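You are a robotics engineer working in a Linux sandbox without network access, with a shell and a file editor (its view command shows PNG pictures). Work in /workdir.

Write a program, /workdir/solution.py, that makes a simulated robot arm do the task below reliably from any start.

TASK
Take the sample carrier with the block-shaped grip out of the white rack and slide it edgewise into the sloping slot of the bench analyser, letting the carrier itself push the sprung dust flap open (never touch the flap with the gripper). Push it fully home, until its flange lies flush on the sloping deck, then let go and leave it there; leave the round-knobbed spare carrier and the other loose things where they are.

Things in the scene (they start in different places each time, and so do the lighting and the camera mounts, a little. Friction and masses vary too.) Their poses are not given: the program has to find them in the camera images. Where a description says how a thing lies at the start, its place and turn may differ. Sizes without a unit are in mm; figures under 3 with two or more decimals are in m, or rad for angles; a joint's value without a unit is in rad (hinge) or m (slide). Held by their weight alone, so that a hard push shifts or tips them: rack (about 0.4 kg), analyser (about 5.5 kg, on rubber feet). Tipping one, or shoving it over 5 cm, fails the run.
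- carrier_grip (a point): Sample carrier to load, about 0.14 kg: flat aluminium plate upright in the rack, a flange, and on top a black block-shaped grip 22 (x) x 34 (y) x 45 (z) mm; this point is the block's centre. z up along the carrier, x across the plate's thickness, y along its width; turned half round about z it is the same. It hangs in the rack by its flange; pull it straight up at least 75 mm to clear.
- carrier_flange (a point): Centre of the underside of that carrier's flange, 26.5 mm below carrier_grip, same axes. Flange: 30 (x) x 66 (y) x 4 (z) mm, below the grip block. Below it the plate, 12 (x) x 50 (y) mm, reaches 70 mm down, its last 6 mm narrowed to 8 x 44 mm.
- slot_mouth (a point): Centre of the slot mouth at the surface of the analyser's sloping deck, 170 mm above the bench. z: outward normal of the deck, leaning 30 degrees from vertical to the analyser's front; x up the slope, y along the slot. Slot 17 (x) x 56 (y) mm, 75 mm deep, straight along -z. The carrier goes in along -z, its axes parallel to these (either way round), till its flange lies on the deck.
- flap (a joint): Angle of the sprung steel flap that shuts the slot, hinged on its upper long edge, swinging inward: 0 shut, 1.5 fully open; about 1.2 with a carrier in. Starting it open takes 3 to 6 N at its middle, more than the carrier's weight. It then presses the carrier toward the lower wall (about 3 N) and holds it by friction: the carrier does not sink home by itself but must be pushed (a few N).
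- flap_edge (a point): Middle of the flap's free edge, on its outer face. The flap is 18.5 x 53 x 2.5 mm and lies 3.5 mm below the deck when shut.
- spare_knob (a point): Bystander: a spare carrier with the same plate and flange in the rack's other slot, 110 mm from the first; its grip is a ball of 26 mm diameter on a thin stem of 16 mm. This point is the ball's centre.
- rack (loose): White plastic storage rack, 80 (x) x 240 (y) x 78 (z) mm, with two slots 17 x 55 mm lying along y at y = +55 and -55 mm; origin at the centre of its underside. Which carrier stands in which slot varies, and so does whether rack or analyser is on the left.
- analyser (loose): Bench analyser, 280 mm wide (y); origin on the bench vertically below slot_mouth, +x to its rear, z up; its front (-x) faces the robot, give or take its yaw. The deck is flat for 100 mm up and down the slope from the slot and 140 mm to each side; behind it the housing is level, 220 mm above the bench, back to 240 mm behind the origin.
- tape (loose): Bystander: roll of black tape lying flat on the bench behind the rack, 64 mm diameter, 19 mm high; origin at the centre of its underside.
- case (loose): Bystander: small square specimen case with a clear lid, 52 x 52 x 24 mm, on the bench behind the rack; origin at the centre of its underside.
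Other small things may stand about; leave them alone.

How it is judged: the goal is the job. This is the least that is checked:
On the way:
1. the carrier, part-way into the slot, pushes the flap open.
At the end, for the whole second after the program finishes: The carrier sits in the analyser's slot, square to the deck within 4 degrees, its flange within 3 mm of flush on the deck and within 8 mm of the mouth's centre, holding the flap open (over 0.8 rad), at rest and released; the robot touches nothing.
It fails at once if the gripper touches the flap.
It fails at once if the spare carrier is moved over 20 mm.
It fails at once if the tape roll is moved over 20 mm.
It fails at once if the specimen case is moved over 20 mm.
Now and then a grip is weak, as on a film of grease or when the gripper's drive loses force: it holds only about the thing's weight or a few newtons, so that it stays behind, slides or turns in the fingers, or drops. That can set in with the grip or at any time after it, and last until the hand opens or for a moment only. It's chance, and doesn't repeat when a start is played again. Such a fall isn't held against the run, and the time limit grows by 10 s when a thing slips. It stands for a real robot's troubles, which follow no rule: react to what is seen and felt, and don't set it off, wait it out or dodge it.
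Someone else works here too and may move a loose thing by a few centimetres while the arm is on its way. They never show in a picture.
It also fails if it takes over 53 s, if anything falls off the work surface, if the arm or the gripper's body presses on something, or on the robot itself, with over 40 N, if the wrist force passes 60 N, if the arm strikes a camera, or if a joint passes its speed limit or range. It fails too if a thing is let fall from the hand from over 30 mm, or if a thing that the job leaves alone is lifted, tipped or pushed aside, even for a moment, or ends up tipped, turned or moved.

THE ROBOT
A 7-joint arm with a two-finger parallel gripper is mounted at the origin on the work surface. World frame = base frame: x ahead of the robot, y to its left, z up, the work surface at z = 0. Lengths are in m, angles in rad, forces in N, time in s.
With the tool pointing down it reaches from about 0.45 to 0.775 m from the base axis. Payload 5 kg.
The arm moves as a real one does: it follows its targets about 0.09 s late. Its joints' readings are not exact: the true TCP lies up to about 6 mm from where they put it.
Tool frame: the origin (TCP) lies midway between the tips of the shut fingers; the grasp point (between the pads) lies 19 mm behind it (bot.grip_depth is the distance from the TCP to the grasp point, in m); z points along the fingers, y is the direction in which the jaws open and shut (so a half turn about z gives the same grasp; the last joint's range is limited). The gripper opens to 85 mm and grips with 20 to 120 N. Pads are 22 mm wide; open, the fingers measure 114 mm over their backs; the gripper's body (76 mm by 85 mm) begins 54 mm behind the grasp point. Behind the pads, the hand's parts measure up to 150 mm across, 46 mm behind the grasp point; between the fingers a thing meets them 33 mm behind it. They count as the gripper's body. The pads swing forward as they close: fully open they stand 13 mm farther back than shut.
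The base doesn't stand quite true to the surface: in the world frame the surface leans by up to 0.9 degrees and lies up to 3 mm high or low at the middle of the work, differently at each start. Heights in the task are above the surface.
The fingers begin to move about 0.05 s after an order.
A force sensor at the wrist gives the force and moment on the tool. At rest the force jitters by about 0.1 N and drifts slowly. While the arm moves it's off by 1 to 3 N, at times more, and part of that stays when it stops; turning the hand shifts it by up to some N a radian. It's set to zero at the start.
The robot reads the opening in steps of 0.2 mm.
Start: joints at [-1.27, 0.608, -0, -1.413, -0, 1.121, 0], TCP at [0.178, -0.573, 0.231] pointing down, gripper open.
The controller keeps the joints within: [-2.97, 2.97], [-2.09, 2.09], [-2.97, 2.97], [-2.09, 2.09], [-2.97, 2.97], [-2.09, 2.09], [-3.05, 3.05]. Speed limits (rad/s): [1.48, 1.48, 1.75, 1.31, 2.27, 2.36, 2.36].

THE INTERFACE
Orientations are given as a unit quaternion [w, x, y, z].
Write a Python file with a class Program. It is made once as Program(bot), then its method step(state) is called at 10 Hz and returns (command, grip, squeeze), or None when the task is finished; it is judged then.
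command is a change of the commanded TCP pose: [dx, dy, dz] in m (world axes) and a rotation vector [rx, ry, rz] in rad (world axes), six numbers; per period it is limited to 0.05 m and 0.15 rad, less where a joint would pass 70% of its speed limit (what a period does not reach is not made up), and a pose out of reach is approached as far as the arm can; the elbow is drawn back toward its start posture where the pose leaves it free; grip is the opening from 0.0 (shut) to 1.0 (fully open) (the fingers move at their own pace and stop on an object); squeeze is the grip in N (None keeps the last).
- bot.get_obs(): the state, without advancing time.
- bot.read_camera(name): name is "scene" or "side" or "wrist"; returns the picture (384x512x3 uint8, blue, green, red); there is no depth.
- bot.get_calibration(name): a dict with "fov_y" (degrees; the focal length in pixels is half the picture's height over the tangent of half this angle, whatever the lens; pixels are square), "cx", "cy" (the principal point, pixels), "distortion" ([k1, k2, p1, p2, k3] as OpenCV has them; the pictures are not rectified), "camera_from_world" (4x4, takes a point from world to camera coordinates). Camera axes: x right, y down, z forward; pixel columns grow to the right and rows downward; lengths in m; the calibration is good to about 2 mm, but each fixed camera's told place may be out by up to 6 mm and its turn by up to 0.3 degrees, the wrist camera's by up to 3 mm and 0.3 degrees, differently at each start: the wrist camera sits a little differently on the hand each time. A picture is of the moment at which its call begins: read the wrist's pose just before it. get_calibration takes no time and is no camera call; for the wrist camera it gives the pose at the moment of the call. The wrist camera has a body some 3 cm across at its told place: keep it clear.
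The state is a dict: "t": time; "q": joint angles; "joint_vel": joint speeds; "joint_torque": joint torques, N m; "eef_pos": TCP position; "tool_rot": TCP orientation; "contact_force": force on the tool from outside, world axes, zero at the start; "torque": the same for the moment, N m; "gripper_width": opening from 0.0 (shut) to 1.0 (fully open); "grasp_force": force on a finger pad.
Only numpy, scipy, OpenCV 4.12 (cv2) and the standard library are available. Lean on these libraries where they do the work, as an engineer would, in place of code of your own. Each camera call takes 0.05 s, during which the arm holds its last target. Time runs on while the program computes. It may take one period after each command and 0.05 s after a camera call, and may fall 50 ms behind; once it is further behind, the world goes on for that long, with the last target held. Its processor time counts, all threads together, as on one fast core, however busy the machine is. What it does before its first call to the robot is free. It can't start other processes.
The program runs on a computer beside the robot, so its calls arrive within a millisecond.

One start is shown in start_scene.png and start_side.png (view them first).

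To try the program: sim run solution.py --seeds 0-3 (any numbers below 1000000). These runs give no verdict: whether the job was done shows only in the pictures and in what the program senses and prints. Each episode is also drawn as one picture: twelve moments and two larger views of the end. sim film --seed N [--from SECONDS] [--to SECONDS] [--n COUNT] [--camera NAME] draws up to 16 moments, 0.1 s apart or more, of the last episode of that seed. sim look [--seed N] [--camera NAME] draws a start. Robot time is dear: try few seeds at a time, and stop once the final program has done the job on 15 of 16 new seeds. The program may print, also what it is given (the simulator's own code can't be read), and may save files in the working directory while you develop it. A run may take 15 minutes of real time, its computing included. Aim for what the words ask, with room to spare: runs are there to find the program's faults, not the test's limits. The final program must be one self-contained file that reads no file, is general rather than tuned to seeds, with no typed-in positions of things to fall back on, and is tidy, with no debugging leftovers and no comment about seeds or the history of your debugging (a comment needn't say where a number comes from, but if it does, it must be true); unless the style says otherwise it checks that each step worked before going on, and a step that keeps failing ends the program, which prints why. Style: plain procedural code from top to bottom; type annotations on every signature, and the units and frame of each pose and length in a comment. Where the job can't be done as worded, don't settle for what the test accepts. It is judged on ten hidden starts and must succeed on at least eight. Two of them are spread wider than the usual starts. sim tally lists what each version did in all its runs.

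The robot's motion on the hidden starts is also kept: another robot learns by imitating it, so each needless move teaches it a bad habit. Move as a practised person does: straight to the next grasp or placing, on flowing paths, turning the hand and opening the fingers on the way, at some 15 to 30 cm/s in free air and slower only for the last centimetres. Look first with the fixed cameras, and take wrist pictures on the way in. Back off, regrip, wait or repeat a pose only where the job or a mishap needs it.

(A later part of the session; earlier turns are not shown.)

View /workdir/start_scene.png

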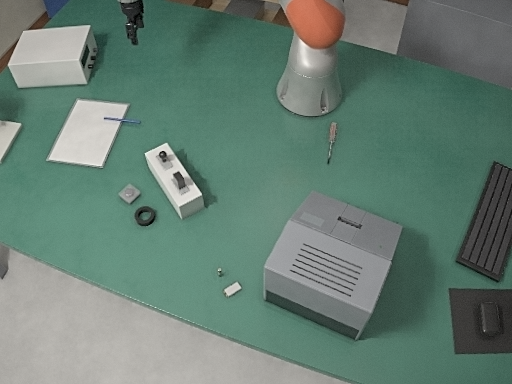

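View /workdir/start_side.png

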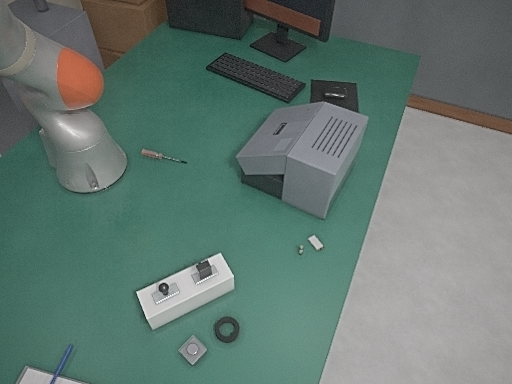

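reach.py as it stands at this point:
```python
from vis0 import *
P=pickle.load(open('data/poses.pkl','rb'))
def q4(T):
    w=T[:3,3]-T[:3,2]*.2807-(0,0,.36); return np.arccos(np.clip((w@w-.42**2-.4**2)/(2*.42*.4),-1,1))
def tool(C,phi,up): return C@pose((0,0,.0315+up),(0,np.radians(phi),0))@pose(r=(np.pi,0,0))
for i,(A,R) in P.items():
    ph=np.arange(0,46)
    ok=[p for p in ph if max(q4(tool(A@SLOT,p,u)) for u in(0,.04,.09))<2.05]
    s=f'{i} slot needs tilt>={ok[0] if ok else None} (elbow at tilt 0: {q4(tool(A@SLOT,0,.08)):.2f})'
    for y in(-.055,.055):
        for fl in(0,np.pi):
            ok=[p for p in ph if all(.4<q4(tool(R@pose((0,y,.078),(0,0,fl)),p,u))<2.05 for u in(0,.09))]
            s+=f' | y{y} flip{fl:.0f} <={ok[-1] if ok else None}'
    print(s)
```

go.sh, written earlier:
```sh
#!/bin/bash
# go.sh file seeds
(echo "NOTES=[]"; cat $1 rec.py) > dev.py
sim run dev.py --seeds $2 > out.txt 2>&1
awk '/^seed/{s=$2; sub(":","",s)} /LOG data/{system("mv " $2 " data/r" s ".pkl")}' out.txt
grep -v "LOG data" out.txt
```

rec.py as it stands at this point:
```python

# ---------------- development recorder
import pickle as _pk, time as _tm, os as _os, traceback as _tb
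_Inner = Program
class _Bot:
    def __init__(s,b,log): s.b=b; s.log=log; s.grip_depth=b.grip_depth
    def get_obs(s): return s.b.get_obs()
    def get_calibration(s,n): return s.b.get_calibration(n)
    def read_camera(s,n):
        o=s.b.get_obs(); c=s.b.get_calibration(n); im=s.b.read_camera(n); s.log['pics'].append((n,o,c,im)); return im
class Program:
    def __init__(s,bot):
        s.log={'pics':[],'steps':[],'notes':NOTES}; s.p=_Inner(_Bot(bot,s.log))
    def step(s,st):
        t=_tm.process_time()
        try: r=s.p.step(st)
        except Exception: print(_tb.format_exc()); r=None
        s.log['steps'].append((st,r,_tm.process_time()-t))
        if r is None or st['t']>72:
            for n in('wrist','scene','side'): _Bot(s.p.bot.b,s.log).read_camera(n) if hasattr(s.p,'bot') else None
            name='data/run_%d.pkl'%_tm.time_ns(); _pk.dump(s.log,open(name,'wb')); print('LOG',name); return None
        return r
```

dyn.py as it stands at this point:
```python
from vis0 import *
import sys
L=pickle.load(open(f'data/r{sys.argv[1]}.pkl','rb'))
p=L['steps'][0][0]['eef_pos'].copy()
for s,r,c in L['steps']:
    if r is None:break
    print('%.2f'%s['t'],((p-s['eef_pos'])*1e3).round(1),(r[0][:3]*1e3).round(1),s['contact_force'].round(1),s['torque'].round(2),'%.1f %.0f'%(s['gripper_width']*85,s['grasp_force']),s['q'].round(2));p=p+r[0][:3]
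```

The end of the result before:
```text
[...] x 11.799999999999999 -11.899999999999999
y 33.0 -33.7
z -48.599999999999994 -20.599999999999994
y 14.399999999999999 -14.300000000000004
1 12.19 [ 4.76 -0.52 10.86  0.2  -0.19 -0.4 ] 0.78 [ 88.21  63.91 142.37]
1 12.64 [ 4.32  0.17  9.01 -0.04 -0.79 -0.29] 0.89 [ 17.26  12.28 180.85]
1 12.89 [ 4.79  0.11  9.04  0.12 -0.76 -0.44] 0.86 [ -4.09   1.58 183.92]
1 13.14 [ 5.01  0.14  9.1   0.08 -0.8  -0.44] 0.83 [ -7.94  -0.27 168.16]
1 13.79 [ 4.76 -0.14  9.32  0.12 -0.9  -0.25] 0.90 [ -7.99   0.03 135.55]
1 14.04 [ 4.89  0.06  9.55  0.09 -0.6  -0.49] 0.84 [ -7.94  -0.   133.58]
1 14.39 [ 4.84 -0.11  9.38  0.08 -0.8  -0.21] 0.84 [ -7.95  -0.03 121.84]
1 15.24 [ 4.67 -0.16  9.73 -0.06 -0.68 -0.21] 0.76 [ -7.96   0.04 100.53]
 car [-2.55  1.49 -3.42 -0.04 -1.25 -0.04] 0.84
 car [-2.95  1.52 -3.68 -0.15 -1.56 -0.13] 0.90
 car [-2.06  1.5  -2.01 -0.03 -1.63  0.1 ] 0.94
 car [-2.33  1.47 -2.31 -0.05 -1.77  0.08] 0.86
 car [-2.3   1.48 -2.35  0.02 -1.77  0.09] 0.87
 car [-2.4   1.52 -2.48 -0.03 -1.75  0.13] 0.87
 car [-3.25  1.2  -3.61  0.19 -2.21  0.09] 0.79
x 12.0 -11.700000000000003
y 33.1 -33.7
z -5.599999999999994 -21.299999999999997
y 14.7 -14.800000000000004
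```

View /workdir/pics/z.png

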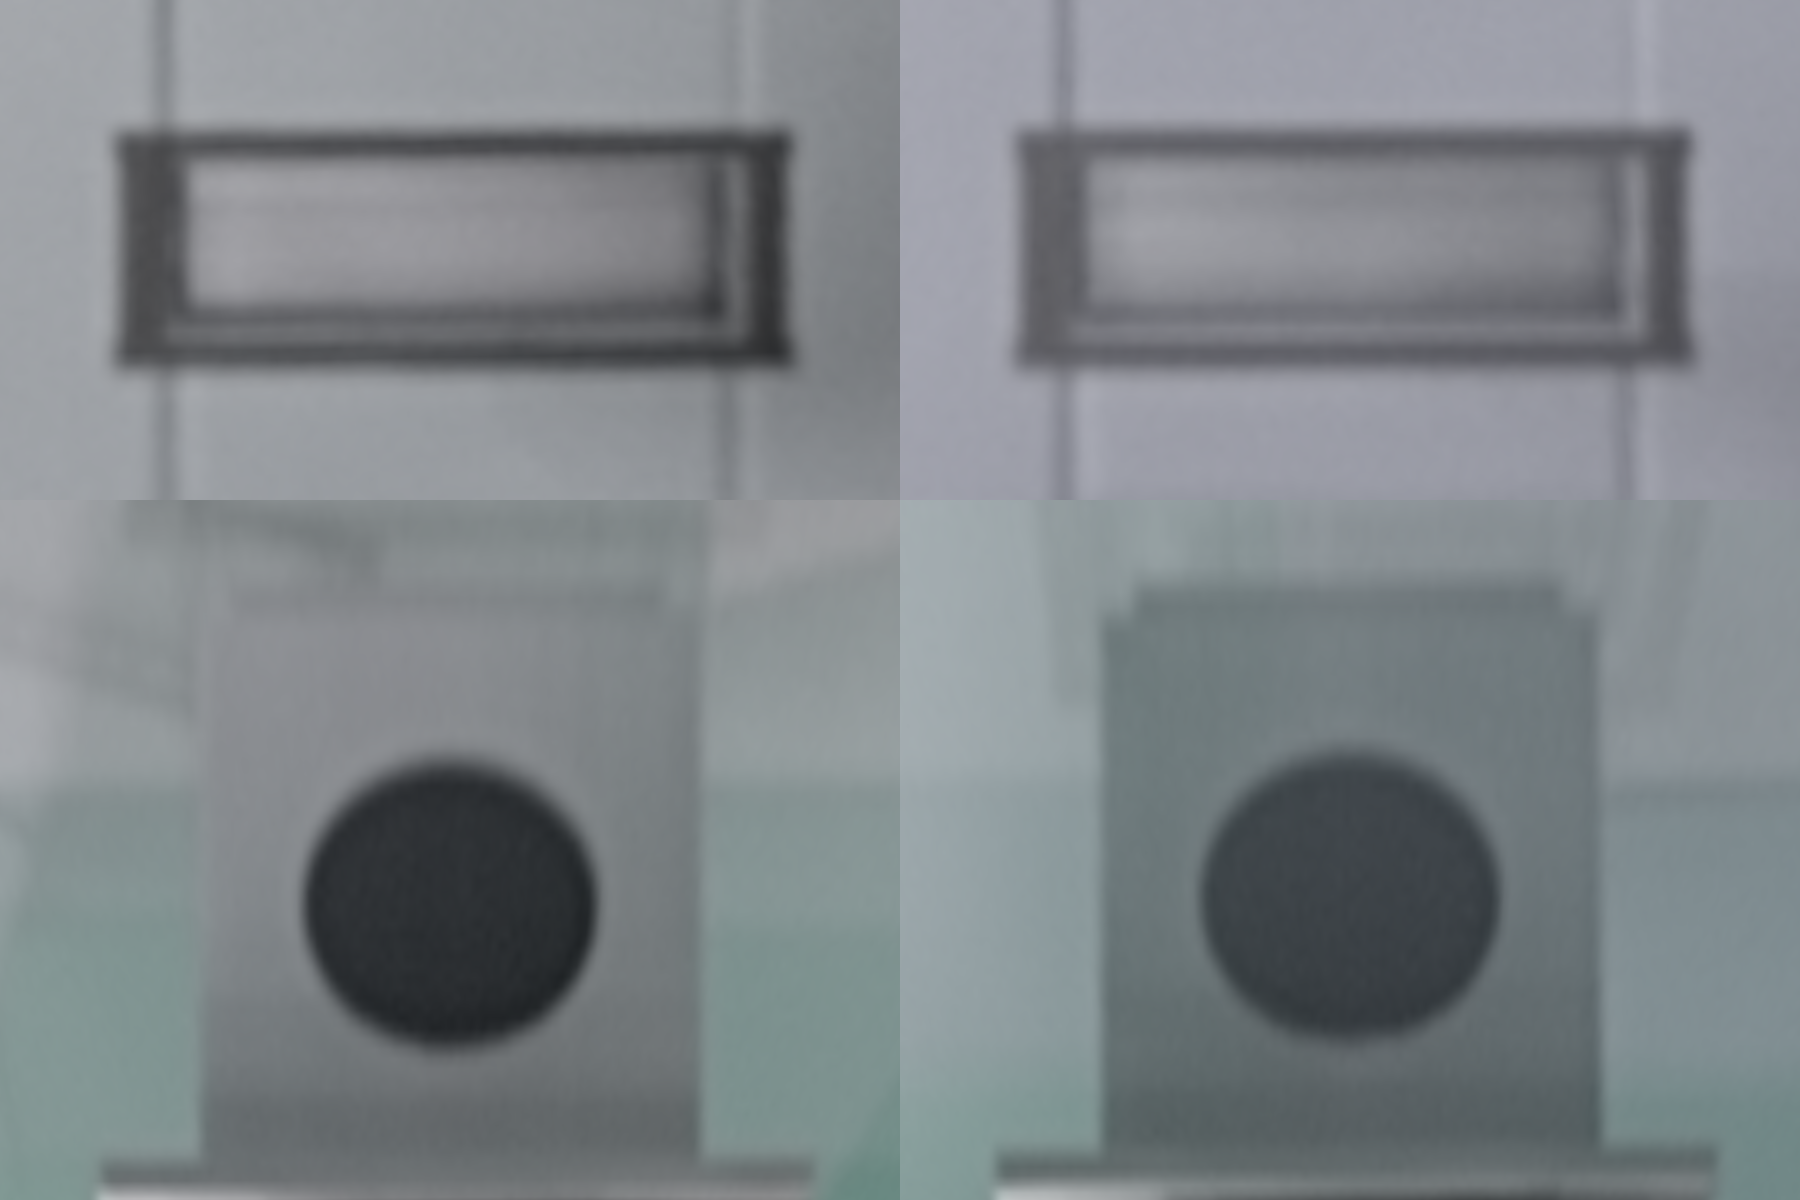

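```bash
cd /workdir; cat > solution.py <<'E'
"""Take the block-gripped sample carrier from the rack and load it into the analyser's sloping slot.

Lengths are in m, angles in rad, forces in N. A pose is a 4x4 matrix that takes points from the
named thing's frame to the world (robot base) frame, unless its comment names another frame.
  rack, analyser: as the task gives them (origin on the bench, z up).
  slot:    origin at the centre of the mouth, z out of the deck, x up the slope.
  carrier: origin under the flange's centre, z toward the block, +x the face the wrist camera sees.
  tool:    origin at the TCP, z along the fingers, y along the jaws, wrist camera on the +x side.
A "hold" is the tool's pose in the carrier's frame. The jaws close across the block's 34 mm width
with the hand tilted about the jaw axis: the elbow cannot fold enough to line the hand up with a
nearby slot, and the tilt also shows the wrist camera the plate and the slot together.
"""
from dataclasses import dataclass, field
from itertools import product
from typing import Any, Callable, Generator, NamedTuple, Sequence

import cv2
import numpy as np
from scipy import ndimage
from scipy.optimize import least_squares
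from scipy.spatial import ConvexHull
from scipy.spatial.transform import Rotation

Array = np.ndarray
Command = tuple[Array, float, float]
Steps = Generator[Command, None, Any]  # yields one command per control period
inv, norm = np.linalg.inv, np.linalg.norm


class GiveUp(Exception):
    """The job cannot go on; the message says why."""


class Lost(Exception):
    """The carrier is not in the hand."""


class Slipped(Exception):
    """The carrier is still in the hand, but has to be gripped afresh."""


# ---------------------------------------------------------------- geometry

def pose(shift: Sequence[float] = (0, 0, 0), turn: Sequence[float] = (0, 0, 0)) -> Array:
    """Pose from a translation (m) and a rotation vector (rad), both in the parent frame."""
    result = np.eye(4)
    result[:3, :3] = cv2.Rodrigues(np.array(turn, float))[0]
    result[:3, 3] = shift
    return result


def raised(frame: Array, height: float) -> Array:
    """The frame moved by height (m) along its own z axis."""
    return frame @ pose((0, 0, height))


def apply(frame: Array, points: Array) -> Array:
    """Points (..., 3; m) taken from the frame to its parent."""
    return points @ frame[:3, :3].T + frame[:3, 3]


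def difference(to: Array, start: Array) -> Array:
    """Translation (m) and rotation vector (rad) from one pose to another, in the parent's axes."""
    turn = Rotation.from_matrix(to[:3, :3] @ start[:3, :3].T).as_rotvec()
    return np.r_[to[:3, 3] - start[:3, 3], turn]


def lattice(*axes: Sequence[float]) -> Array:
    """Every combination of the given coordinates, one per row."""
    return np.array(list(product(*axes)), float)


def edge_points(corners: Sequence[Sequence[float]], spacing: float, dark: int = 0) -> Array:
    """Rows of (point, tangent, dark) along a polyline (m, the thing's frame).

    dark is 1 if the edge is darker on its left as seen from outside, 0 if either side may be.
    """
    rows = []
    for a, b in zip(np.array(corners[:-1], float), np.array(corners[1:], float)):
        count = max(1, round(norm(b - a) / spacing))
        rows += [[*(a + (b - a) * (i + .5) / count), *((b - a) / norm(b - a)), dark] for i in range(count)]
    return np.array(rows)


def mirrored(edges: Array) -> Array:
    """The edges and their mirror images across y = 0."""
    return np.vstack([edges, edges * (1, -1, 1, -1, 1, -1, 1)])


def rectangle(x0: float, x1: float, half_y: float, z: float) -> list[tuple[float, float, float]]:
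    """Closed anticlockwise outline (m) at height z."""
    return [(x0, -half_y, z), (x1, -half_y, z), (x1, half_y, z), (x0, half_y, z), (x0, -half_y, z)]


# ---------------------------------------------------------------- the things (m, each in its own frame)

HALF_TURN = pose(turn=(0, 0, np.pi))
TOOL_DOWN = pose(turn=(np.pi, 0, 0))
SLOPE = np.radians(30)
SLOT_ON_ANALYSER = pose((0, 0, .170), (0, -SLOPE, 0))
DECK_RUN = .100 * np.cos(SLOPE)  # level distance from the slot to the deck's front edge and ridge
RACK_HEIGHT, RACK_SEAT = .078, .055
PLATE_LENGTH, BLOCK_WIDTH = .070, .034

RACK_EDGES = edge_points(rectangle(-.040, .040, .120, RACK_HEIGHT), .008)
ANALYSER_LEVEL_EDGES = np.vstack([
    edge_points(rectangle(DECK_RUN, .240, .140, .220), .015),
    edge_points([(-DECK_RUN, -.140, .120), (-DECK_RUN, .140, .120)], .015)])
ANALYSER_EDGES = np.vstack([
    ANALYSER_LEVEL_EDGES,
    mirrored(edge_points([(-DECK_RUN, .140, .120), (DECK_RUN, .140, .220)], .015))])
# Slot frame; the dark surround of the mouth was measured in wrist pictures.
MOUTH_EDGES = edge_points(rectangle(-.0118, .0118, .0333, 0), .003, dark=1)
DECK_EDGES = np.vstack([
    MOUTH_EDGES,
    edge_points([(.1, .14, 0), (-.1, .14, 0), (-.1, -.14, 0), (.1, -.14, 0)], .008)])
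# Carrier frame; the dark disc on the plate was measured in wrist pictures.
FLANGE_EDGES = np.vstack([
    edge_points([(-.012, -.033, .004), (.015, -.033, .004), (.015, .033, .004), (-.012, .033, .004)], .003),
    edge_points([(.011, -.016, .004), (.011, .016, .004)], .003, dark=1),
    edge_points([(-.011, -.015, .049), (-.011, .015, .049)], .003)])
BLOCK_EDGES = np.vstack([
    FLANGE_EDGES,
    mirrored(edge_points([(.011, .017, .004), (.011, .017, .049), (-.011, .017, .049)], .003))])
PLATE_EDGES = np.vstack([
    edge_points([(.006, .0147 * np.cos(a), -.035 + .0147 * np.sin(a)) for a in np.linspace(0, 2 * np.pi, 33)],
                .003, dark=1),
    mirrored(edge_points([(.006, .025, -.062), (.006, .025, -.014)], .003)),
    edge_points([(.004, -.020, -PLATE_LENGTH), (.004, .020, -PLATE_LENGTH)], .003)])
CARRIER_CORNERS = np.vstack([lattice((-.006, .006), (-.025, .025), (-PLATE_LENGTH,)),
                             lattice((-.015, .015), (-.033, .033), (0, .004))])
BLOCK_INTERIOR = lattice((-.009, 0, .009), np.linspace(-.015, .015, 5), np.linspace(.007, .047, 6))
# Tool frame: fingertips, finger links, body, camera and the arm's wrist.
HAND_CORNERS = np.vstack([lattice((-.011, .011), (-.040, .040), (0,)),
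                          lattice((-.020, .020), (-.075, .075), (-.065,)),
                          lattice((-.042, .042), (-.042, .042), (-.073,)),
                          lattice((.085,), (-.022, .010), (-.125, -.160)),
                          lattice((-.060, .060), (-.060, .060), (-.190,))])


# ---------------------------------------------------------------- vision

class View(NamedTuple):
    image: Array       # float32 BGR
    hidden: Array      # nonzero where the hand or its load covers the scene
    focal: float       # pixels
    centre: Array      # pixels
    distortion: Array  # OpenCV's k1, k2, p1, p2, k3
    from_world: Array  # takes world points (m) to the camera frame


def take_picture(bot: Any, camera: str) -> View:
    calibration = bot.get_calibration(camera)
    image = bot.read_camera(camera).astype(np.float32)
    focal = image.shape[0] / 2 / np.tan(np.radians(calibration["fov_y"]) / 2)
    return View(image, np.zeros(image.shape[:2], np.uint8), focal,
                np.array([calibration["cx"], calibration["cy"]]),
                np.array(calibration["distortion"]), np.array(calibration["camera_from_world"]))


def project(view: View, points: Array) -> Array:
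    """Pixels of world points (..., 3; m). cv2.projectPoints is too slow for whole grids."""
    seen = apply(view.from_world, points)
    x, y = np.moveaxis(seen[..., :2] / np.maximum(seen[..., 2:], 1e-3), -1, 0)
    k1, k2, p1, p2, k3 = view.distortion
    r2 = np.minimum(x * x + y * y, 1.3)  # the lens model folds back far outside the picture
    scale = 1 + r2 * (k1 + r2 * (k2 + r2 * k3)) + 2 * (p1 * y + p2 * x)
    return np.stack([x * scale + p2 * r2, y * scale + p1 * r2], -1) * view.focal + view.centre


def sample(image: Array, pixels: Array) -> Array:
    return cv2.remap(image, pixels.astype(np.float32), None, cv2.INTER_LINEAR, borderMode=cv2.BORDER_REPLICATE)


def past_the_hand(view: View, tool: Array, carrier: Array | None = None) -> View:
    """The wrist view with the fingers, and the carrier if one is held, marked as hiding the scene."""
    hidden = view.hidden.copy()
    hidden[int(project(view, apply(tool, np.array([.015, 0, 0])))[1]):] = 1
    if carrier is not None:
        outline = cv2.convexHull(project(view, apply(carrier, CARRIER_CORNERS)).astype(np.int32))
        cv2.fillConvexPoly(hidden, outline, 1)
        cv2.polylines(hidden, [outline], True, 1, 8)
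    return view._replace(hidden=hidden)


def oriented_edges(image: Array) -> Array:
    """Edge strength (0 to 1) in 12 layers; layer k holds edges k * 15 degrees from the row axis."""
    shade = np.log(image + 20)
    gx, gy = cv2.Sobel(shade, -1, 1, 0, scale=1 / 8), cv2.Sobel(shade, -1, 0, 1, scale=1 / 8)
    xx, yy, xy = (cv2.transform(term, np.ones((1, 3))) for term in (gx * gx, gy * gy, gx * gy))
    weight = 1 / (xx + yy + .05 ** 2)
    cosine, sine = (yy - xx) * weight, -2 * xy * weight
    return np.array([np.maximum(cosine * np.cos(a) + sine * np.sin(a), 0) ** 2
                     for a in np.arange(12, dtype=np.float32) * np.pi / 6])


def edge_layer(direction: Array) -> Array:
    """Layer of oriented_edges for (column, row) directions."""
    return np.round(np.arctan2(direction[..., 1], direction[..., 0]) * 12 / np.pi).astype(int) % 12


def search_bench(views: list[View], edges: Array, yaws: Array, cell: float = .005) -> list[Array]:
    """Likeliest poses, best first, of a thing standing on the bench, from its level edges.

    The views are rectified to top-down grids (cell in m) over the arm's workspace, one per edge height.
    """
    xs, ys = np.arange(0, 1.15, cell), np.arange(-.9, .9, cell)
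    border = int(norm(edges[:, :2], axis=1).max() / cell) + 2
    heights = edges[:, 2].round(2)
    maps = {}
    for height in set(heights):
        grid = np.stack(np.broadcast_arrays(xs, ys[:, None], edges[heights == height, 2].mean()), -1)
        maps[height] = sum(oriented_edges(sample(cv2.GaussianBlur(v.image, (0, 0), .7), project(v, grid)))
                           for v in views)
    rows, columns = len(ys) - 2 * border, len(xs) - 2 * border
    scores = np.zeros((len(yaws), rows, columns), np.float32)
    for score, yaw in zip(scores, yaws):
        turn = pose(turn=(0, 0, yaw))
        cells = np.round(apply(turn, edges[:, :3])[:, :2] / cell).astype(int) + border
        for (i, j), layer, height in zip(cells, edge_layer(apply(turn, edges[:, 3:6])), heights):
            score += maps[height][layer, j:j + rows, i:i + columns]
    best = scores.max(0)
    peaks = sorted(np.argwhere(best == cv2.dilate(best, np.ones((15, 15)))), key=lambda p: -best[tuple(p)])
    return [pose((xs[i + border], ys[j + border], 0), (0, 0, yaws[scores[:, j, i].argmax()]))
            for j, i in peaks[:3]]


def best_guess(view: View, edges: Array, guesses: list[Array]) -> Array:
    """The pose among the guesses whose edges lie closest to like-oriented edges in the picture."""
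    layers = oriented_edges(cv2.pyrDown(view.image)) * (view.hidden[::2, ::2] == 0)
    layers = ndimage.gaussian_filter(ndimage.maximum_filter(layers, (1, 3, 3)), (0, 1, 1))
    layers = np.pad(layers, ((0, 0), (1, 1), (1, 1)))
    pixels = project(view, np.array([apply(g, edges[:, :3]) for g in guesses]))
    ahead = project(view, np.array([apply(g, edges[:, :3] + .001 * edges[:, 3:6]) for g in guesses]))
    cells = np.clip(np.round(pixels / 2) + 1, 0, np.array(layers.shape[:0:-1]) - 1).astype(int)
    return guesses[layers[edge_layer(ahead - pixels), cells[..., 1], cells[..., 0]].sum(1).argmax()]


def match_edges(view: View, edges: Array, thing: Array, reach: float) -> tuple[Array, Array, Array, int]:
    """Look up to reach pixels across each edge in view for the picture's edge.

    Returns the matched points (m, thing's frame), their normals and matches (pixels), and how many were in view.
    """
    pixels = project(view, apply(thing, edges[:, :3]))
    along = project(view, apply(thing, edges[:, :3] + .001 * edges[:, 3:6])) - pixels
    along /= norm(along, axis=1, keepdims=True) + 1e-9
    across = along[:, ::-1] * (-1, 1)
    offsets = np.arange(-reach - 1, reach + 1.01, .25)
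    scan = pixels[:, None] + across[:, None] * offsets[:, None]
    profile = sum(sample(view.image, scan + along[:, None] * k) for k in (-1.5, -.5, .5, 1.5))
    slope = ndimage.gaussian_filter1d(profile, 2.5, axis=1, order=1, mode="nearest")  # grey levels per pixel
    strength = np.where(edges[:, 6:] > 0, slope.sum(2) / np.sqrt(3), norm(slope, axis=2))
    strength *= strength == ndimage.maximum_filter1d(strength, 3, axis=1)
    strength[:, [0, -1]] = 0
    peak = (strength * np.exp(-.5 * (offsets / reach) ** 2)).argmax(1)
    in_view = ((pixels > 2) & (pixels < np.array(view.hidden.shape[::-1]) - 3)).all(1)
    in_view &= sample(view.hidden, pixels[None])[0] == 0
    index = np.arange(len(edges))
    found = in_view & (strength[index, peak] > 4)
    return edges[found, :3], across[found], scan[index, peak][found], int(in_view.sum())


def support(views: list[View], edges: Array, thing: Array) -> float:
    """Share (0 to 1) of the edges in view that the pictures confirm at this pose."""
    confirmed = in_view = 0
    for view in views:
        points, normals, matches, count = match_edges(view, edges, thing, 2)
        confirmed += (abs(((project(view, apply(thing, points)) - matches) * normals).sum(1)) < 1.1).sum()
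        in_view += count
    return confirmed / max(in_view, .4 * len(edges) * len(views))


def fit(views: list[View], edges: Array, guess: Array, doubt: Sequence[float], reach: float) -> Array:
    """Pose that lays the edges on the pictures, searching from reach pixels inward.

    doubt is the guess's uncertainty along (m) and about (rad) the thing's own x, y and z axes.
    """
    def moved(x: Array) -> Array:
        return guess @ pose(x[:3] * doubt[:3], x[3:] * doubt[3:])

    def residuals(x: Array) -> Array:
        thing, scale = moved(x), max(.6, reach / 4)
        gaps = np.concatenate([((project(view, apply(thing, points)) - matches) * normals).sum(1)
                               for view, (points, normals, matches, _) in zip(views, matched)])
        return np.r_[np.sign(gaps) * scale * np.sqrt(np.log1p((gaps / scale) ** 2)), x]  # Cauchy loss, prior

    x = np.zeros(6)
    while reach >= 2:
        matched = [match_edges(view, edges, moved(x), reach) for view in views]
        x = least_squares(residuals, x, method="lm", xtol=1e-3, ftol=1e-3, max_nfev=40).x
        reach /= 2
    return moved(x)


def levelled(thing: Array) -> Array:
    """The pose of a standing thing with only its yaw kept."""
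    return pose(thing[:3, 3], (0, 0, np.arctan2(thing[1, 0], thing[0, 0])))


def nudges(thing: Array) -> list[Array]:
    """Poses to which someone may have pushed a standing thing."""
    shifts = np.arange(-.064, .065, .008)
    turns = [thing @ pose(turn=(0, 0, yaw)) for yaw in np.radians(np.arange(-16, 17, 4))]
    return [pose((x, y, 0)) @ turned for x, y in product(shifts, shifts) for turned in turns]


def find_standing(views: list[View], level_edges: Array, edges: Array, name: str) -> Array:
    """Pose of the rack or the analyser from the fixed cameras."""
    guesses = search_bench(views, level_edges, np.radians(np.arange(-90, 90, 3)))
    fits = [fit(views, edges, guess, (.02, .02, .001, .003, .003, .1), 4) for guess in guesses[:1]]
    if support(views, edges, fits[0]) < .35:
        raise GiveUp(f"the {name} was not found in the fixed cameras' pictures")
    return fits[0]


def find_seat(views: list[View], rack: Array) -> Array:
    """Pose in the rack's frame of the carrier with the block, which fills more space with black than the ball."""
    seats = [pose((0, y, RACK_HEIGHT)) for y in (-RACK_SEAT, RACK_SEAT)]
    return min(seats, key=lambda seat: sum(
        sample(v.image, project(v, apply(rack @ seat, BLOCK_INTERIOR[None])))[..., 1].mean() for v in views))


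def track_rack(view: View, rack: Array) -> Array | None:
    """The rack's pose in a wrist view, wherever it has been pushed; None if it is not seen."""
    doubt = (.02, .02, .005, .003, .003, .1)
    seen = fit([view], RACK_EDGES, levelled(rack), doubt, 16)
    if support([view], RACK_EDGES, seen) < .8:
        seen = fit([view], RACK_EDGES, best_guess(view, RACK_EDGES, nudges(levelled(rack))), doubt, 8)
    return seen if support([view], RACK_EDGES, seen) > .6 else None


def track_slot(view: View, slot: Array) -> Array | None:
    """The slot's pose in a wrist view, wherever the analyser has been pushed; None if it is not seen."""
    doubt = (.02, .02, .02, .008, .008, .05)
    seen = fit([view], DECK_EDGES, slot, doubt, 16)
    if min(support([view], edges, seen) for edges in (MOUTH_EDGES, DECK_EDGES)) < .7:
        guesses = [analyser @ SLOT_ON_ANALYSER for analyser in nudges(slot @ inv(SLOT_ON_ANALYSER))]
        seen = fit([view], DECK_EDGES, best_guess(view, DECK_EDGES, guesses), doubt, 16)
    return seen if min(support([view], edges, seen) for edges in (MOUTH_EDGES, DECK_EDGES)) > .55 else None


def held_edges(view: View, carrier: Array) -> Array:
    """Edges of a held carrier, less the part of the plate that the flange hides from the camera."""
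    camera = inv(view.from_world @ carrier)[:3, 3]  # carrier frame
    x, z = PLATE_EDGES[:, 0], PLATE_EDGES[:, 2]
    return np.vstack([FLANGE_EDGES, PLATE_EDGES[x + (camera[0] - x) * z / (z - camera[2]) > .017]])


def track_hold(view: View, tool: Array, hold: Array) -> Array | None:
    """The hold in a wrist view, however the carrier has slid or turned; None if it is not seen."""
    doubt = (.004, .003, .004, .005, .03, .005)
    carrier = tool @ inv(hold)
    seen = fit([view], held_edges(view, carrier), carrier, doubt, 8)
    if support([view], held_edges(view, seen), seen) < .7:
        pivot = pose(apply(hold, np.array([0, 0, -.015])))  # between the pads, carrier frame
        guesses = [carrier @ pivot @ pose(turn=(0, turn, 0)) @ pose((x, 0, z)) @ inv(pivot) for turn, x, z in
                   lattice(np.radians(np.arange(-45, 46, 3)), np.arange(-.012, .013, .003), np.arange(-.030, .010, .003))]
        guess = best_guess(view, held_edges(view, carrier), guesses)
        seen = fit([view], held_edges(view, guess), guess, doubt, 8)
    return inv(seen) @ tool if support([view], held_edges(view, seen), seen) > .55 else None


# ---------------------------------------------------------------- the arm

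PERIOD = .1                       # s
SHOULDER = np.array([0, 0, .36])  # world
UPPER_ARM, FOREARM, WRIST_TO_TCP = .42, .40, .2994
NEAREST_WRIST, FARTHEST_WRIST = .411, .812  # from the shoulder: elbow at its stop, and nearly straight
FULL_OPENING, GRASP_OPENING = .085, .062
SQUEEZE = 80.
TRAVEL_SPEED, APPROACH_SPEED = .28, .12  # m/s
BLEND = 4  # periods over which speed changes and corners are rounded


@dataclass
class Arm:
    """The commanded pose follows the running mean of a lead point, which gives flowing paths."""
    bot: Any
    state: dict[str, Any] = field(default_factory=dict)
    target: Array = field(default_factory=lambda: np.eye(4))          # commanded tool pose
    trail: Array = field(default_factory=lambda: np.zeros((BLEND, 6)))  # lead's latest path coordinates
    recent: Array = field(default_factory=lambda: np.zeros((2, 6)))   # latest two commands, newest first
    opening: float = GRASP_OPENING
    holding: bool = False


def tool_pose(arm: Arm) -> Array:
    return pose(arm.state["eef_pos"], Rotation.from_quat(arm.state["tool_rot"], scalar_first=True).as_rotvec())


def jaw_gap(arm: Arm) -> float:
    """Distance between the pads (m)."""
    return arm.state["gripper_width"] * FULL_OPENING


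def posture(tool: Array) -> tuple[float, float, Array]:
    """Shoulder-to-wrist distance (m), elbow bend and the last three joints (rad) with the elbow straight up."""
    wrist = tool[:3, 3] - WRIST_TO_TCP * tool[:3, 2] - SHOULDER
    span = norm(wrist)
    bend = np.arccos(np.clip((span ** 2 - UPPER_ARM ** 2 - FOREARM ** 2) / (2 * UPPER_ARM * FOREARM), -1, 1))
    slant = np.arccos(wrist[2] / span) + np.arctan2(UPPER_ARM * np.sin(bend), FOREARM + UPPER_ARM * np.cos(bend))
    forearm = Rotation.from_euler("ZY", (np.arctan2(wrist[1], wrist[0]), slant))
    return span, bend, (forearm.inv() * Rotation.from_matrix((tool @ HALF_TURN)[:3, :3])).as_euler("ZYZ")


def to_path(tool: Array) -> Array:
    """Path coordinates of a tool pose: radius (m), bearing, height (m), twist from the bearing, pitch, roll.

    Straight lines in them swing round the base and keep the last joint within its range.
    """
    bearing = np.arctan2(tool[1, 3], tool[0, 3])
    angles = Rotation.from_matrix((pose(turn=(0, 0, -bearing)) @ tool @ TOOL_DOWN)[:3, :3]).as_euler("ZYX")
    angles[0] = np.unwrap([-posture(tool)[2][2], angles[0]])[1]
    return np.array([np.hypot(*tool[:2, 3]), bearing, tool[2, 3], *angles])


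def from_path(point: Array) -> Array:
    """Tool pose of path coordinates."""
    turn = Rotation.from_euler("ZYX", point[3:]).as_rotvec()
    return pose(turn=(0, 0, point[1])) @ pose((point[0], 0, point[2]), turn) @ TOOL_DOWN


def halt(arm: Arm) -> None:
    """Drop the rest of the path and stay where the tool is now."""
    arm.trail[:] = to_path(tool_pose(arm))


def tick(arm: Arm, lead: Array | None = None) -> Steps:
    """One control period, with the lead at the given path coordinates or at rest."""
    arm.trail = np.vstack([arm.trail[1:], arm.trail[-1] if lead is None else lead])
    wanted = from_path(arm.trail.mean(0))
    command = difference(wanted, arm.target)
    arm.recent = np.array([command, arm.recent[0]])
    yield command, arm.opening / FULL_OPENING, SQUEEZE
    # What neither the usual lag nor contact explains, the controller has cut from the command.
    force = norm(arm.state["contact_force"])
    cut = difference(tool_pose(arm), wanted) + .715 * arm.recent[0] + .055 * arm.recent[1]
    for part, per_newton in ((slice(0, 3), 1e-4), (slice(3, 6), 1e-3)):
        tolerance = .1 * norm(arm.recent[:, part]) + per_newton * force
        cut[part] *= max(0, 1 - tolerance / (norm(cut[part]) + 1e-9))
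    arm.target = pose(wanted[:3, 3] + cut[:3], cut[3:]) @ pose(turn=difference(wanted, np.eye(4))[3:])
    if arm.holding and jaw_gap(arm) < BLOCK_WIDTH - .008:
        raise Lost("the carrier left the fingers")


def advance(arm: Arm, goal: Array, speed: float) -> Steps:
    """Move the lead for one period toward path coordinates at speed (m/s); returns whether it got there."""
    lead = arm.trail[-1]
    way = goal - lead
    periods = max(norm(way[:3] * (1, lead[0], 1)) / speed, abs(way[3]) / 1.2, norm(way[4:]) / .6, PERIOD) / PERIOD
    elbow_rate = abs(posture(from_path(lead + way / periods))[1] - posture(from_path(lead))[1]) / PERIOD
    periods *= np.clip(elbow_rate / .8, 1, 4)
    yield from tick(arm, lead + way / periods)
    return periods <= 1


def glide(arm: Arm, tool: Array, speed: float) -> Steps:
    """Lead through free air to a tool pose at speed (m/s); the arm is still under way on return."""
    goal = to_path(tool)
    while not (yield from advance(arm, goal, speed)):
        if norm(arm.state["contact_force"]) > 25:
            halt(arm)
            yield from tick(arm)
            raise GiveUp("the hand met something in what should be free air")


def settle(arm: Arm, periods: int = BLEND - 1) -> Steps:
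    """Let the arm catch up with the lead."""
    for _ in range(periods):
        yield from tick(arm)


# ---------------------------------------------------------------- planning

@dataclass
class Bench:
    """Latest knowledge of where things are."""
    rack: Array
    seat: Array  # the carrier's place in the rack's frame
    slot: Array


def ground(bench: Bench, points: Array, margin: float) -> Array:
    """World height (m) of what stands under world points, with each thing widened by margin (m)."""
    analyser = bench.slot @ inv(SLOT_ON_ANALYSER)
    x, y, _ = apply(inv(analyser), points).T
    over = (abs(y) < .140 + margin) & (x > -DECK_RUN - margin) & (x < .240 + margin)
    height = analyser[2, 3] + over * np.minimum(.220, .170 + x * np.tan(SLOPE))
    x, y, _ = apply(inv(bench.rack), points).T
    height = np.maximum(height, RACK_HEIGHT * ((abs(x) < .040 + margin) & (abs(y) < .120 + margin)))
    return np.maximum(height, .125 * (np.hypot(x, y + bench.seat[1, 3]) < .013 + margin))  # the spare's ball


def travel(arm: Arm, bench: Bench, tool: Array, hold: Array | None = None) -> Steps:
    """Lead to a tool pose by the lowest arch that keeps the hand and its load clear of everything."""
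    corners = HAND_CORNERS if hold is None else np.vstack([HAND_CORNERS, apply(inv(hold), CARRIER_CORNERS)])
    path = np.linspace(arm.trail[-1], to_path(tool), 25)
    lift = np.zeros(len(path))
    for i, point in enumerate(path[1:-1], 1):
        points = apply(from_path(point), corners)
        lift[i] = (ground(bench, points, .05) + .035 - points[:, 2]).max()
    profile = np.c_[np.arange(len(path)), np.maximum(lift, 0)]
    arch = sorted(ConvexHull(np.vstack([profile, [(len(path) / 2, -1)]])).vertices)[1:-1]
    for i in arch:
        path[i, 2] += profile[i, 1]
    way = np.vstack([path[:1], path[arch]])
    steps = np.diff(way, axis=0)
    lengths = np.maximum.reduce([norm(steps[:, :3] * np.c_[np.ones(len(steps)), way[1:, 0], np.ones(len(steps))], axis=1),
                                 abs(steps[:, 3]) * TRAVEL_SPEED / 1.2, norm(steps[:, 4:], axis=1) * TRAVEL_SPEED / .6])
    along = np.r_[0, np.cumsum(lengths)]
    for s in np.linspace(0, along[-1], int(along[-1] / (TRAVEL_SPEED * PERIOD) * 1.02) + 2)[1:]:
        yield from glide(arm, from_path(np.array([np.interp(s, along, c) for c in way.T])), TRAVEL_SPEED * 1.1)


def reach_to_spare(tools: list[Array]) -> float:
    """How far (m) the worst of the tool poses is from the arm's limits; 1 rad of wrist joint counts as 0.1 m."""
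    return min(min(span - NEAREST_WRIST, FARTHEST_WRIST - span, .1 * (np.array([2.97, 2.09, 3.05]) - abs(joints)).min())
               for span, _, joints in map(posture, tools))


def slot_reach(slot: Array, hold: Array) -> float:
    """Reach to spare (m) over the whole stroke into the slot."""
    return reach_to_spare([raised(slot, height) @ hold for height in (0, .05, .10)])


def plan_grasp(arm: Arm, bench: Bench, carrier: Array) -> tuple[Array, Array]:
    """Carrier pose (either way round) and hold that leave the most room at the grasp and at the slot."""
    options = []
    for facing, tilt in product((carrier, carrier @ HALF_TURN), np.radians(np.arange(16, 47, 2))):
        hold = raised(pose((0, 0, .0315), (0, tilt, 0)) @ TOOL_DOWN, arm.bot.grip_depth)
        tool = facing @ hold
        body = apply(tool, HAND_CORNERS[4:])
        room = min(reach_to_spare([tool, pose((0, 0, .13)) @ tool]), slot_reach(bench.slot, hold))
        clear = min(m for m in (.01, .03, .05) if m == .05 or (body[:, 2] < ground(bench, body, m)).any())
        room = min(room, clear - .012)
        cost = .3 * abs(to_path(tool)[3]) + abs(tilt - .44) + 12 * max(0, .038 - room) + 150 * max(0, .012 - room)
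        options.append((cost, room, facing, hold))
    _, room, facing, hold = min(options, key=lambda option: option[0])
    note("plan", room, np.degrees(np.arccos(-hold[2, 2])), to_path(facing @ hold)[3])
    if room < -.003:
        raise GiveUp("no grasp on the carrier lets the arm reach both it and the slot")
    return facing, hold


# ---------------------------------------------------------------- the job

def see_racked_carrier(arm: Arm, bench: Bench, carrier: Array) -> Array | None:
    """Wrist look at the rack; the carrier's pose, facing as before, or None if it is not seen there."""
    view = take_picture(arm.bot, "wrist")
    rack = track_rack(past_the_hand(view, tool_pose(arm)), bench.rack)
    if rack is None:
        return None
    bench.rack = rack
    guess = rack @ bench.seat
    if guess[:3, 0] @ carrier[:3, 0] < 0:
        guess = guess @ HALF_TURN
    seen = fit([view], BLOCK_EDGES, guess, (.002, .002, .001, .003, .003, .03), 4)
    note("rack", difference(seen, carrier), difference(seen, guess), support([view], BLOCK_EDGES, seen))
    return seen if support([view], BLOCK_EDGES, seen) > .5 else None


def grasp(arm: Arm, bench: Bench, carrier: Array, hold: Array,
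          look: Callable[[Arm, Bench, Array], Array | None]) -> Steps:
    """Come down on the block, looking on the way, and grip it; returns the carrier's pose."""
    arm.opening = GRASP_OPENING
    yield from travel(arm, bench, pose((0, 0, .13)) @ carrier @ hold)
    for height, speed in ((.10, .2), (.055, .16), (.025, APPROACH_SPEED)):
        for _ in range(4):
            yield from glide(arm, pose((0, 0, height)) @ carrier @ hold, speed)
            seen = look(arm, bench, carrier)
            if seen is not None:
                shift, carrier = norm(difference(seen, carrier)[:2]), seen
                if shift < .2 * height:
                    break
        else:
            raise Lost("the carrier is not where it was expected")
    yield from glide(arm, carrier @ hold, .08)
    yield from settle(arm, BLEND - 2)
    arm.opening = 0.
    for _ in range(8):
        yield from tick(arm)
        if arm.state["grasp_force"] > SQUEEZE / 2:
            break
    if abs(jaw_gap(arm) - BLOCK_WIDTH) > .004:
        raise Lost("the fingers did not close on the block")
    arm.holding = True
    return carrier


def slippage(before: Array, after: Array) -> float:
    """How far (m) the carrier's corners have moved in the hand between two holds."""
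    return norm(apply(inv(after), CARRIER_CORNERS) - apply(inv(before), CARRIER_CORNERS), axis=1).max()


def lift(arm: Arm, carrier: Array, hold: Array) -> Steps:
    """Draw the carrier straight up out of the rack; returns the hold as seen."""
    yield from glide(arm, raised(carrier, .10) @ hold, .15)
    seen = track_hold(take_picture(arm.bot, "wrist"), tool_pose(arm), hold)
    note("lift", None if seen is None else difference(inv(hold) @ hold, seen @ inv(hold)))
    if seen is None or slippage(hold, seen) > .008:
        raise Slipped("the carrier slid in the fingers as it was lifted")
    return seen


def line_up(arm: Arm, bench: Bench, hold: Array) -> Steps:
    """Bring the plate's tip to the mouth, looking at both on the way; returns the hold as seen."""
    yield from travel(arm, bench, raised(bench.slot, PLATE_LENGTH + .06) @ hold, hold)
    for gap, speed in ((.04, .15), (.015, .08)):
        for _ in range(4):
            yield from glide(arm, raised(bench.slot, PLATE_LENGTH + gap) @ hold, speed)
            view, tool = take_picture(arm.bot, "wrist"), tool_pose(arm)
            seen = track_hold(view, tool, hold)
            if seen is None:
                continue
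            slip, hold = slippage(hold, seen), seen
            slot = track_slot(past_the_hand(view, tool, tool @ inv(hold)), bench.slot)
            note("line", slip, None if slot is None else difference(inv(bench.slot) @ slot, np.eye(4)))
            if slot is None:
                continue
            shift, bench.slot = norm(difference(slot, bench.slot)[:3]), slot
            if slot_reach(slot, hold) < 0:
                raise Slipped("the slot is out of reach with this hold")
            if slip + shift < .4 * gap:
                break
        else:
            raise GiveUp("the slot and the carrier could not be seen steadily")
    return hold


def push_home(arm: Arm, mouth: Array, hold: Array) -> Steps:
    """Slide the carrier in until it stops, yielding sideways; returns the flange's height (m) over the mouth."""
    rest = arm.state["contact_force"].copy()
    place = (inv(mouth) @ from_path(arm.trail[-1]) @ inv(hold))[:3, 3] * (0, 0, 1)  # flange, mouth frame
    while place[2] > -.015:
        critical = PLATE_LENGTH - .010 < place[2] < PLATE_LENGTH + .003
        speed = .007 if place[2] < .005 else .012 if critical else .05
        floor = PLATE_LENGTH + .0029 if place[2] > PLATE_LENGTH + .003 else .0049 if place[2] > .005 else -1
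        place[2] = max(place[2] - speed * PERIOD, floor)
        yield from tick(arm, to_path(mouth @ pose(place) @ hold))
        force = mouth[:3, :3].T @ (arm.state["contact_force"] - rest)
        height = (inv(mouth) @ tool_pose(arm) @ inv(hold))[2, 3]
        note("push", height, place.copy(), force, mouth[:3, :3].T @ arm.state["torque"])
        if force[2] > (12 if height < .004 else 22):
            break
        place[:2] += 2e-5 * (force[:2] - np.clip(force[:2], -4, 4))
    halt(arm)
    return height


def release(arm: Arm, away: Array) -> Steps:
    """Open the fingers and draw the hand back by a world vector (m)."""
    arm.holding, arm.opening = False, GRASP_OPENING
    for _ in range(8):
        yield from tick(arm)
        if jaw_gap(arm) > BLOCK_WIDTH + .008:
            break
    yield from glide(arm, pose(away) @ from_path(arm.trail[-1]), .15)


def load_carrier(arm: Arm) -> Steps:
    """The whole job."""
    arm.target = tool_pose(arm)
    halt(arm)
    views = [take_picture(arm.bot, camera) for camera in ("scene", "side")]
    rack = find_standing(views, RACK_EDGES, RACK_EDGES, "rack")
    analyser = find_standing(views, ANALYSER_LEVEL_EDGES, ANALYSER_EDGES, "analyser")
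    bench = Bench(rack, find_seat(views, rack), analyser @ SLOT_ON_ANALYSER)
    carrier, hold = plan_grasp(arm, bench, rack @ bench.seat)
    carrier = yield from grasp(arm, bench, carrier, hold, see_racked_carrier)
    hold = yield from lift(arm, carrier, hold)
    hold = yield from line_up(arm, bench, hold)
    height = yield from push_home(arm, bench.slot, hold)
    if height > .004:
        raise GiveUp("blocked")
    yield from release(arm, .07 * bench.slot[:3, 2])
    yield from settle(arm)
    view = take_picture(arm.bot, "wrist")
    seen = fit([view], BLOCK_EDGES, bench.slot, (.003, .003, .003, .01, .02, .03), 8)
    note("final", difference(inv(bench.slot) @ seen, np.eye(4)), support([view], BLOCK_EDGES, seen))


class Program:
    def __init__(self, bot: Any) -> None:
        self.arm = Arm(bot)
        self.job = load_carrier(self.arm)

    def step(self, state: dict[str, Any]) -> Command | None:
        self.arm.state = state
        try:
            return next(self.job, None)
        except (GiveUp, Lost, Slipped) as reason:
            print(f"Stopped: {reason}.")
            return None
E
python3 - <<'E'
import re
s=open('rec.py').read()
s=s.replace("s.log={'pics':[],'steps':[],'notes':NOTES}; s.p=_Inner(_Bot(bot,s.log))","s.log={'pics':[],'steps':[],'notes':NOTES}; s.b=_Bot(bot,s.log); s.p=_Inner(s.b)")
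s=s.replace("_Bot(s.p.bot.b,s.log).read_camera(n) if hasattr(s.p,'bot') else None","s.b.read_camera(n)")
s=s.replace("        t=_tm.process_time()\n","        t=_tm.process_time(); NOW[0]=st['t']\n")
s+='''
NOW=[0]
def note(*a):
    np.set_printoptions(precision=1,suppress=True,linewidth=200)
    f=lambda x:(x*np.r_[[1e3]*3,[57.3]*3] if x.shape==(6,) else x) if isinstance(x,np.ndarray) else round(float(x),4) if isinstance(x,(float,np.floating)) else x
    NOTES.append((NOW[0],)+a)
    if a[0]!='push': print('%.2f'%NOW[0],*map(f,a))
'''
open('rec.py','w').write(s)
E
cat > t1.py <<'E'
from solution import *
import pickle
for s,r,c in pickle.load(open('data/r1.pkl','rb'))['steps'][::25]:
    a=Arm(None,s);T=tool_pose(a);print(s['q'].round(2),np.round(posture(T)[:2],2),posture(T)[2].round(2),to_path(T).round(2),abs(from_path(to_path(T))-T).max()<1e-9)
E
python3 t1.py; ./go.sh solution.py 0-2
cat > push.py <<'E'
import pickle,sys,numpy as np
np.set_printoptions(precision=2,suppress=True,linewidth=200)
L=pickle.load(open(f'data/r{sys.argv[1]}.pkl','rb'))
for n in L['notes']:
    if n[1]=='push': print('%.2f h=%.1f'%(n[0],n[2]*1e3),n[3]*1e3,n[4].round(1),n[5])
print([(round(s['t'],1),round(c,2)) for s,r,c in L['steps'] if c>.04])
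E
python3 push.py 0
```

```text
[-1.27  0.61  0.   -1.41  0.    1.12 -0.  ] [0.62 1.41] [ 0.    1.12 -0.  ] [ 0.6  -1.27  0.23  0.    0.    0.  ] True
[-0.47  0.74  0.19 -1.05 -0.07  1.61  0.22] [0.71 1.05] [0.04 1.61 0.15] [ 0.6  -0.35  0.3  -0.18  0.25  0.  ] True
[ 0.35  1.02  0.2  -0.92 -0.01  1.67  0.34] [0.73 0.92] [0.13 1.67 0.26] [ 0.6   0.5   0.18 -0.34  0.48  0.  ] True
[ 0.4   1.    0.11 -1.15  0.05  1.44  0.3 ] [0.69 1.15] [0.13 1.44 0.25] [ 0.56  0.52  0.1  -0.37  0.47 -0.  ] True
[ 0.17  0.53  0.02 -1.31 -0.01  1.6  -0.  ] [0.65 1.31] [-0.01  1.6  -0.01] [ 0.51  0.18  0.33  0.01  0.3  -0.  ] True
[-0.39  0.13 -0.15 -1.97  0.08  0.99 -0.85] [0.45 1.97] [ 0.06  0.99 -0.83] [ 0.41 -0.5   0.28  0.76 -0.07 -0.  ] True
seed 0: ran (13.83 s, 0.23 s of it while the program computed)
  peaks (forces smoothed over 0.04 s; joint_speed as a share of its limit): {'wrist_N': 24.28, 'joint_speed': 0.54}
  printed:
    0.00 plan 0.038 26.0 0.5542
    2.93 rack [ 0.9 -6.5  3.5 -0.   0.1 -0.1] [-1.3 -1.5 -2.2 -0.   0.   0.2] 0.8476
    3.28 rack [ 0.1 -0.1 -0.2  0.   0.  -0.2] [-1.6 -1.7 -2.  -0.   0.   0.1] 0.9143
    3.63 rack [ 0.6  0.2  1.2  0.  -0.1  0.1] [-2.5 -1.2 -2.6  0.   0.   0. ] 0.8286
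    5.18 lift [ 0.1 -1.3 -0.8 -0.1 -0.  -0. ]
    7.23 line 0.0006 [10.4 -2.3 -0.5  0.2 -0.2 -1. ]
    7.68 line 0.0006 [ 0.2 -0.   0.1  0.1  0.  -0. ]
    12.33 final [-2.7  0.  -1.3  0.2 -0.4  0.2] 0.8762
seed 1: ran (15.41 s, 0.31 s of it while the program computed)
  peaks (forces smoothed over 0.04 s; joint_speed as a share of its limit): {'wrist_N': 23.42, 'joint_speed': 0.43}
  printed:
    0.00 plan 0.038 26.0 -0.3691
    4.32 rack [-2.2 -1.6  6.1 -0.1  0.1 -0.6] [-0.8  0.1 -1.5 -0.   0.  -0.5] 0.8952
    4.67 rack [ 0.1  0.   0.2 -0.1  0.   0.2] [-1.  -0.1 -1.1 -0.1  0.  -0.3] 0.8571
    5.02 rack [ 0.1  0.2 -0.2  0.  -0.   0.1] [-1.3 -0.3 -1.2 -0.1  0.  -0.3] 0.8667
    6.76 lift [-1.4  1.4 -1.6 -0.1  0.2 -0. ]
    9.01 line 0.0014 [-2.   1.1  7.3  0.1  0.1  0. ]
    9.36 line 0.0003 [ 0.2 -0.   0.1  0.1  0.1 -0.1]
    13.91 final [-2.5  0.3 -1.   0.2 -0.4  0. ] 0.819
seed 2: ran (14.09 s, 0.44 s of it while the program computed)
  peaks (forces smoothed over 0.04 s; joint_speed as a share of its limit): {'wrist_N': 26.0, 'joint_speed': 0.34}
  printed:
    0.00 plan 0.038 26.0 -0.141
    1.98 rack [-14.3  -3.2  -0.2   0.    0.1   1.1] [-0.5 -0.  -1.8 -0.   0.   2. ] 0.7429
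    2.33 rack [-0.3 -0.3 -0.9  0.   0.  -1. ] [-0.8  0.3 -2.1 -0.   0.   1. ] 0.7333
    2.67 rack [-0.5  1.1  0.1 -0.  -0.  -0.6] [-2.1  1.2 -2.  -0.   0.   0.4] 0.819
    4.33 lift [ 0.3 -1.  -0.2 -0.1  0.6  0.1]
    6.97 line 0.0054 [ 1.  -9.7  4.7 -0.3 -0.7 -0.7]
    7.49 line 0.0045 [-0.3 -0.7  0.1 -0.1  0.1  0.1]
    7.94 line 0.0005 [ 0.2  0.3  0.1  0.  -0.  -0.1]
    12.59 final [ 1.  -0.   1.1  0.5 -2.2 -0.3] 0.8095
seed 0 drawn, picture: /workdir/pics/film_17_0.png
seed 1 drawn, picture: /workdir/pics/film_17_1.png
seed 2 drawn, picture: /workdir/pics/film_17_2.png
3 run
7.83 h=90.8 [-0.    0.   79.43] [0.4 0.5 0.6] [-0.    0.17  0.01]
7.93 h=85.5 [ 0.    0.   74.43] [ 0.6  0.9 -0.4] [-0.02  0.14  0.  ]
8.03 h=80.8 [ 0.   0.  72.9] [ 0.6 -0.1 -0.7] [-0.02  0.13  0.01]
8.13 h=77.1 [ 0.   0.  71.7] [ 0.5  0.  -0.7] [-0.03  0.14  0.04]
8.23 h=74.2 [ 0.   0.  70.5] [ 0.7  0.1 -0. ] [-0.04  0.11  0.  ]
8.33 h=72.1 [ 0.   0.  69.3] [ 0.9 -0.5 -0.3] [-0.03  0.13  0.02]
8.43 h=70.8 [ 0.   0.  68.1] [ 0.4 -0.3 -0.1] [-0.02  0.14  0.02]
8.53 h=69.6 [ 0.   0.  66.9] [ 0.5  0.5 -0.4] [0.   0.13 0.02]
8.63 h=68.4 [ 0.   0.  65.7] [ 0.4 -0.2 -0.8] [-0.03  0.15  0.02]
8.73 h=67.2 [ 0.   0.  64.5] [ 0.9  0.4 -0.4] [-0.02  0.15  0.02]
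8.83 h=66.0 [ 0.   0.  63.3] [ 0.3  0.2 -0.4] [-0.02  0.14  0.02]
8.93 h=64.9 [ 0.   0.  62.1] [ 0.3 -0.2  4.5] [-0.15  0.46  0.05]
9.03 h=63.7 [ 0.   0.  60.9] [ 0.4 -0.3  5. ] [-0.1   0.67  0.03]
9.13 h=62.5 [ 0.   0.  59.7] [-0.5  0.1  4.6] [-0.08  0.84 -0.01]
9.23 h=61.0 [ 0.   0.  54.7] [-1.4  0.1  4.4] [-0.07  0.99 -0.  ]
9.33 h=58.6 [ 0.   0.  49.7] [-1.7  0.4  3.3] [-0.04  1.1  -0.03]
9.43 h=55.3 [ 0.   0.  44.7] [-2.   0.1  2.7] [-0.04  1.07 -0.01]
9.53 h=51.0 [ 0.   0.  39.7] [-1.5  0.1  1. ] [-0.03  0.92 -0.02]
9.63 h=46.1 [ 0.   0.  34.7] [-1.9  0.2  1.2] [-0.04  1.05 -0.03]
9.73 h=41.1 [ 0.   0.  29.7] [-1.8  0.2 -0.1] [-0.02  0.8  -0.02]
9.83 h=36.1 [ 0.   0.  24.7] [-1.5  0.3  0.3] [-0.03  0.77 -0.02]
9.93 h=31.1 [ 0.   0.  19.7] [-2.4  0.2  0.3] [-0.04  0.79 -0.01]
10.03 h=26.1 [ 0.   0.  14.7] [-2.4  1.  -0.4] [-0.03  0.78 -0.01]
10.13 h=21.1 [0.  0.  9.7] [-1.6  0.6 -0.7] [-0.02  0.75 -0.03]
10.23 h=16.1 [0.  0.  4.9] [-2.2  0.2  0.3] [-0.02  0.73 -0.03]
10.33 h=11.5 [0.  0.  4.2] [-1.7  0.3 -0.4] [-0.01  0.72 -0.  ]
10.43 h=7.8 [0.  0.  3.5] [-1.7  0.2 -0.3] [-0.02  0.73 -0.02]
10.53 h=5.3 [0.  0.  2.8] [-1.8  0.2 -0.1] [-0.03  0.74 -0.01]
10.63 h=3.8 [0.  0.  2.1] [-1.3 -0.   0.1] [-0.02  0.7  -0.01]
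10.73 h=3.0 [0.  0.  1.4] [-1.8  0.  -0. ] [-0.02  0.72 -0.02]
10.83 h=2.3 [0.  0.  0.7] [-1.8  0.   0.4] [-0.03  0.72 -0.  ]
10.93 h=1.6 [ 0.  0. -0.] [-1.8  0.1 -0.1] [-0.04  0.73 -0.02]
11.03 h=0.9 [ 0.   0.  -0.7] [-1.8  0.1  0.1] [-0.02  0.73 -0.01]
11.13 h=0.2 [ 0.   0.  -1.4] [-1.8 -0.3 -0.1] [-0.03  0.74 -0.01]
11.23 h=-0.5 [ 0.   0.  -2.1] [-2.1  0.4 -0.1] [-0.02  0.72 -0.03]
11.33 h=-0.9 [ 0.   0.  -2.8] [-0.5 -1.5 22.8] [-0.95  2.22  0.18]
[(0.0, 0.34), (3.6, 0.04), (7.2, 0.05), (7.7, 0.04)]
```

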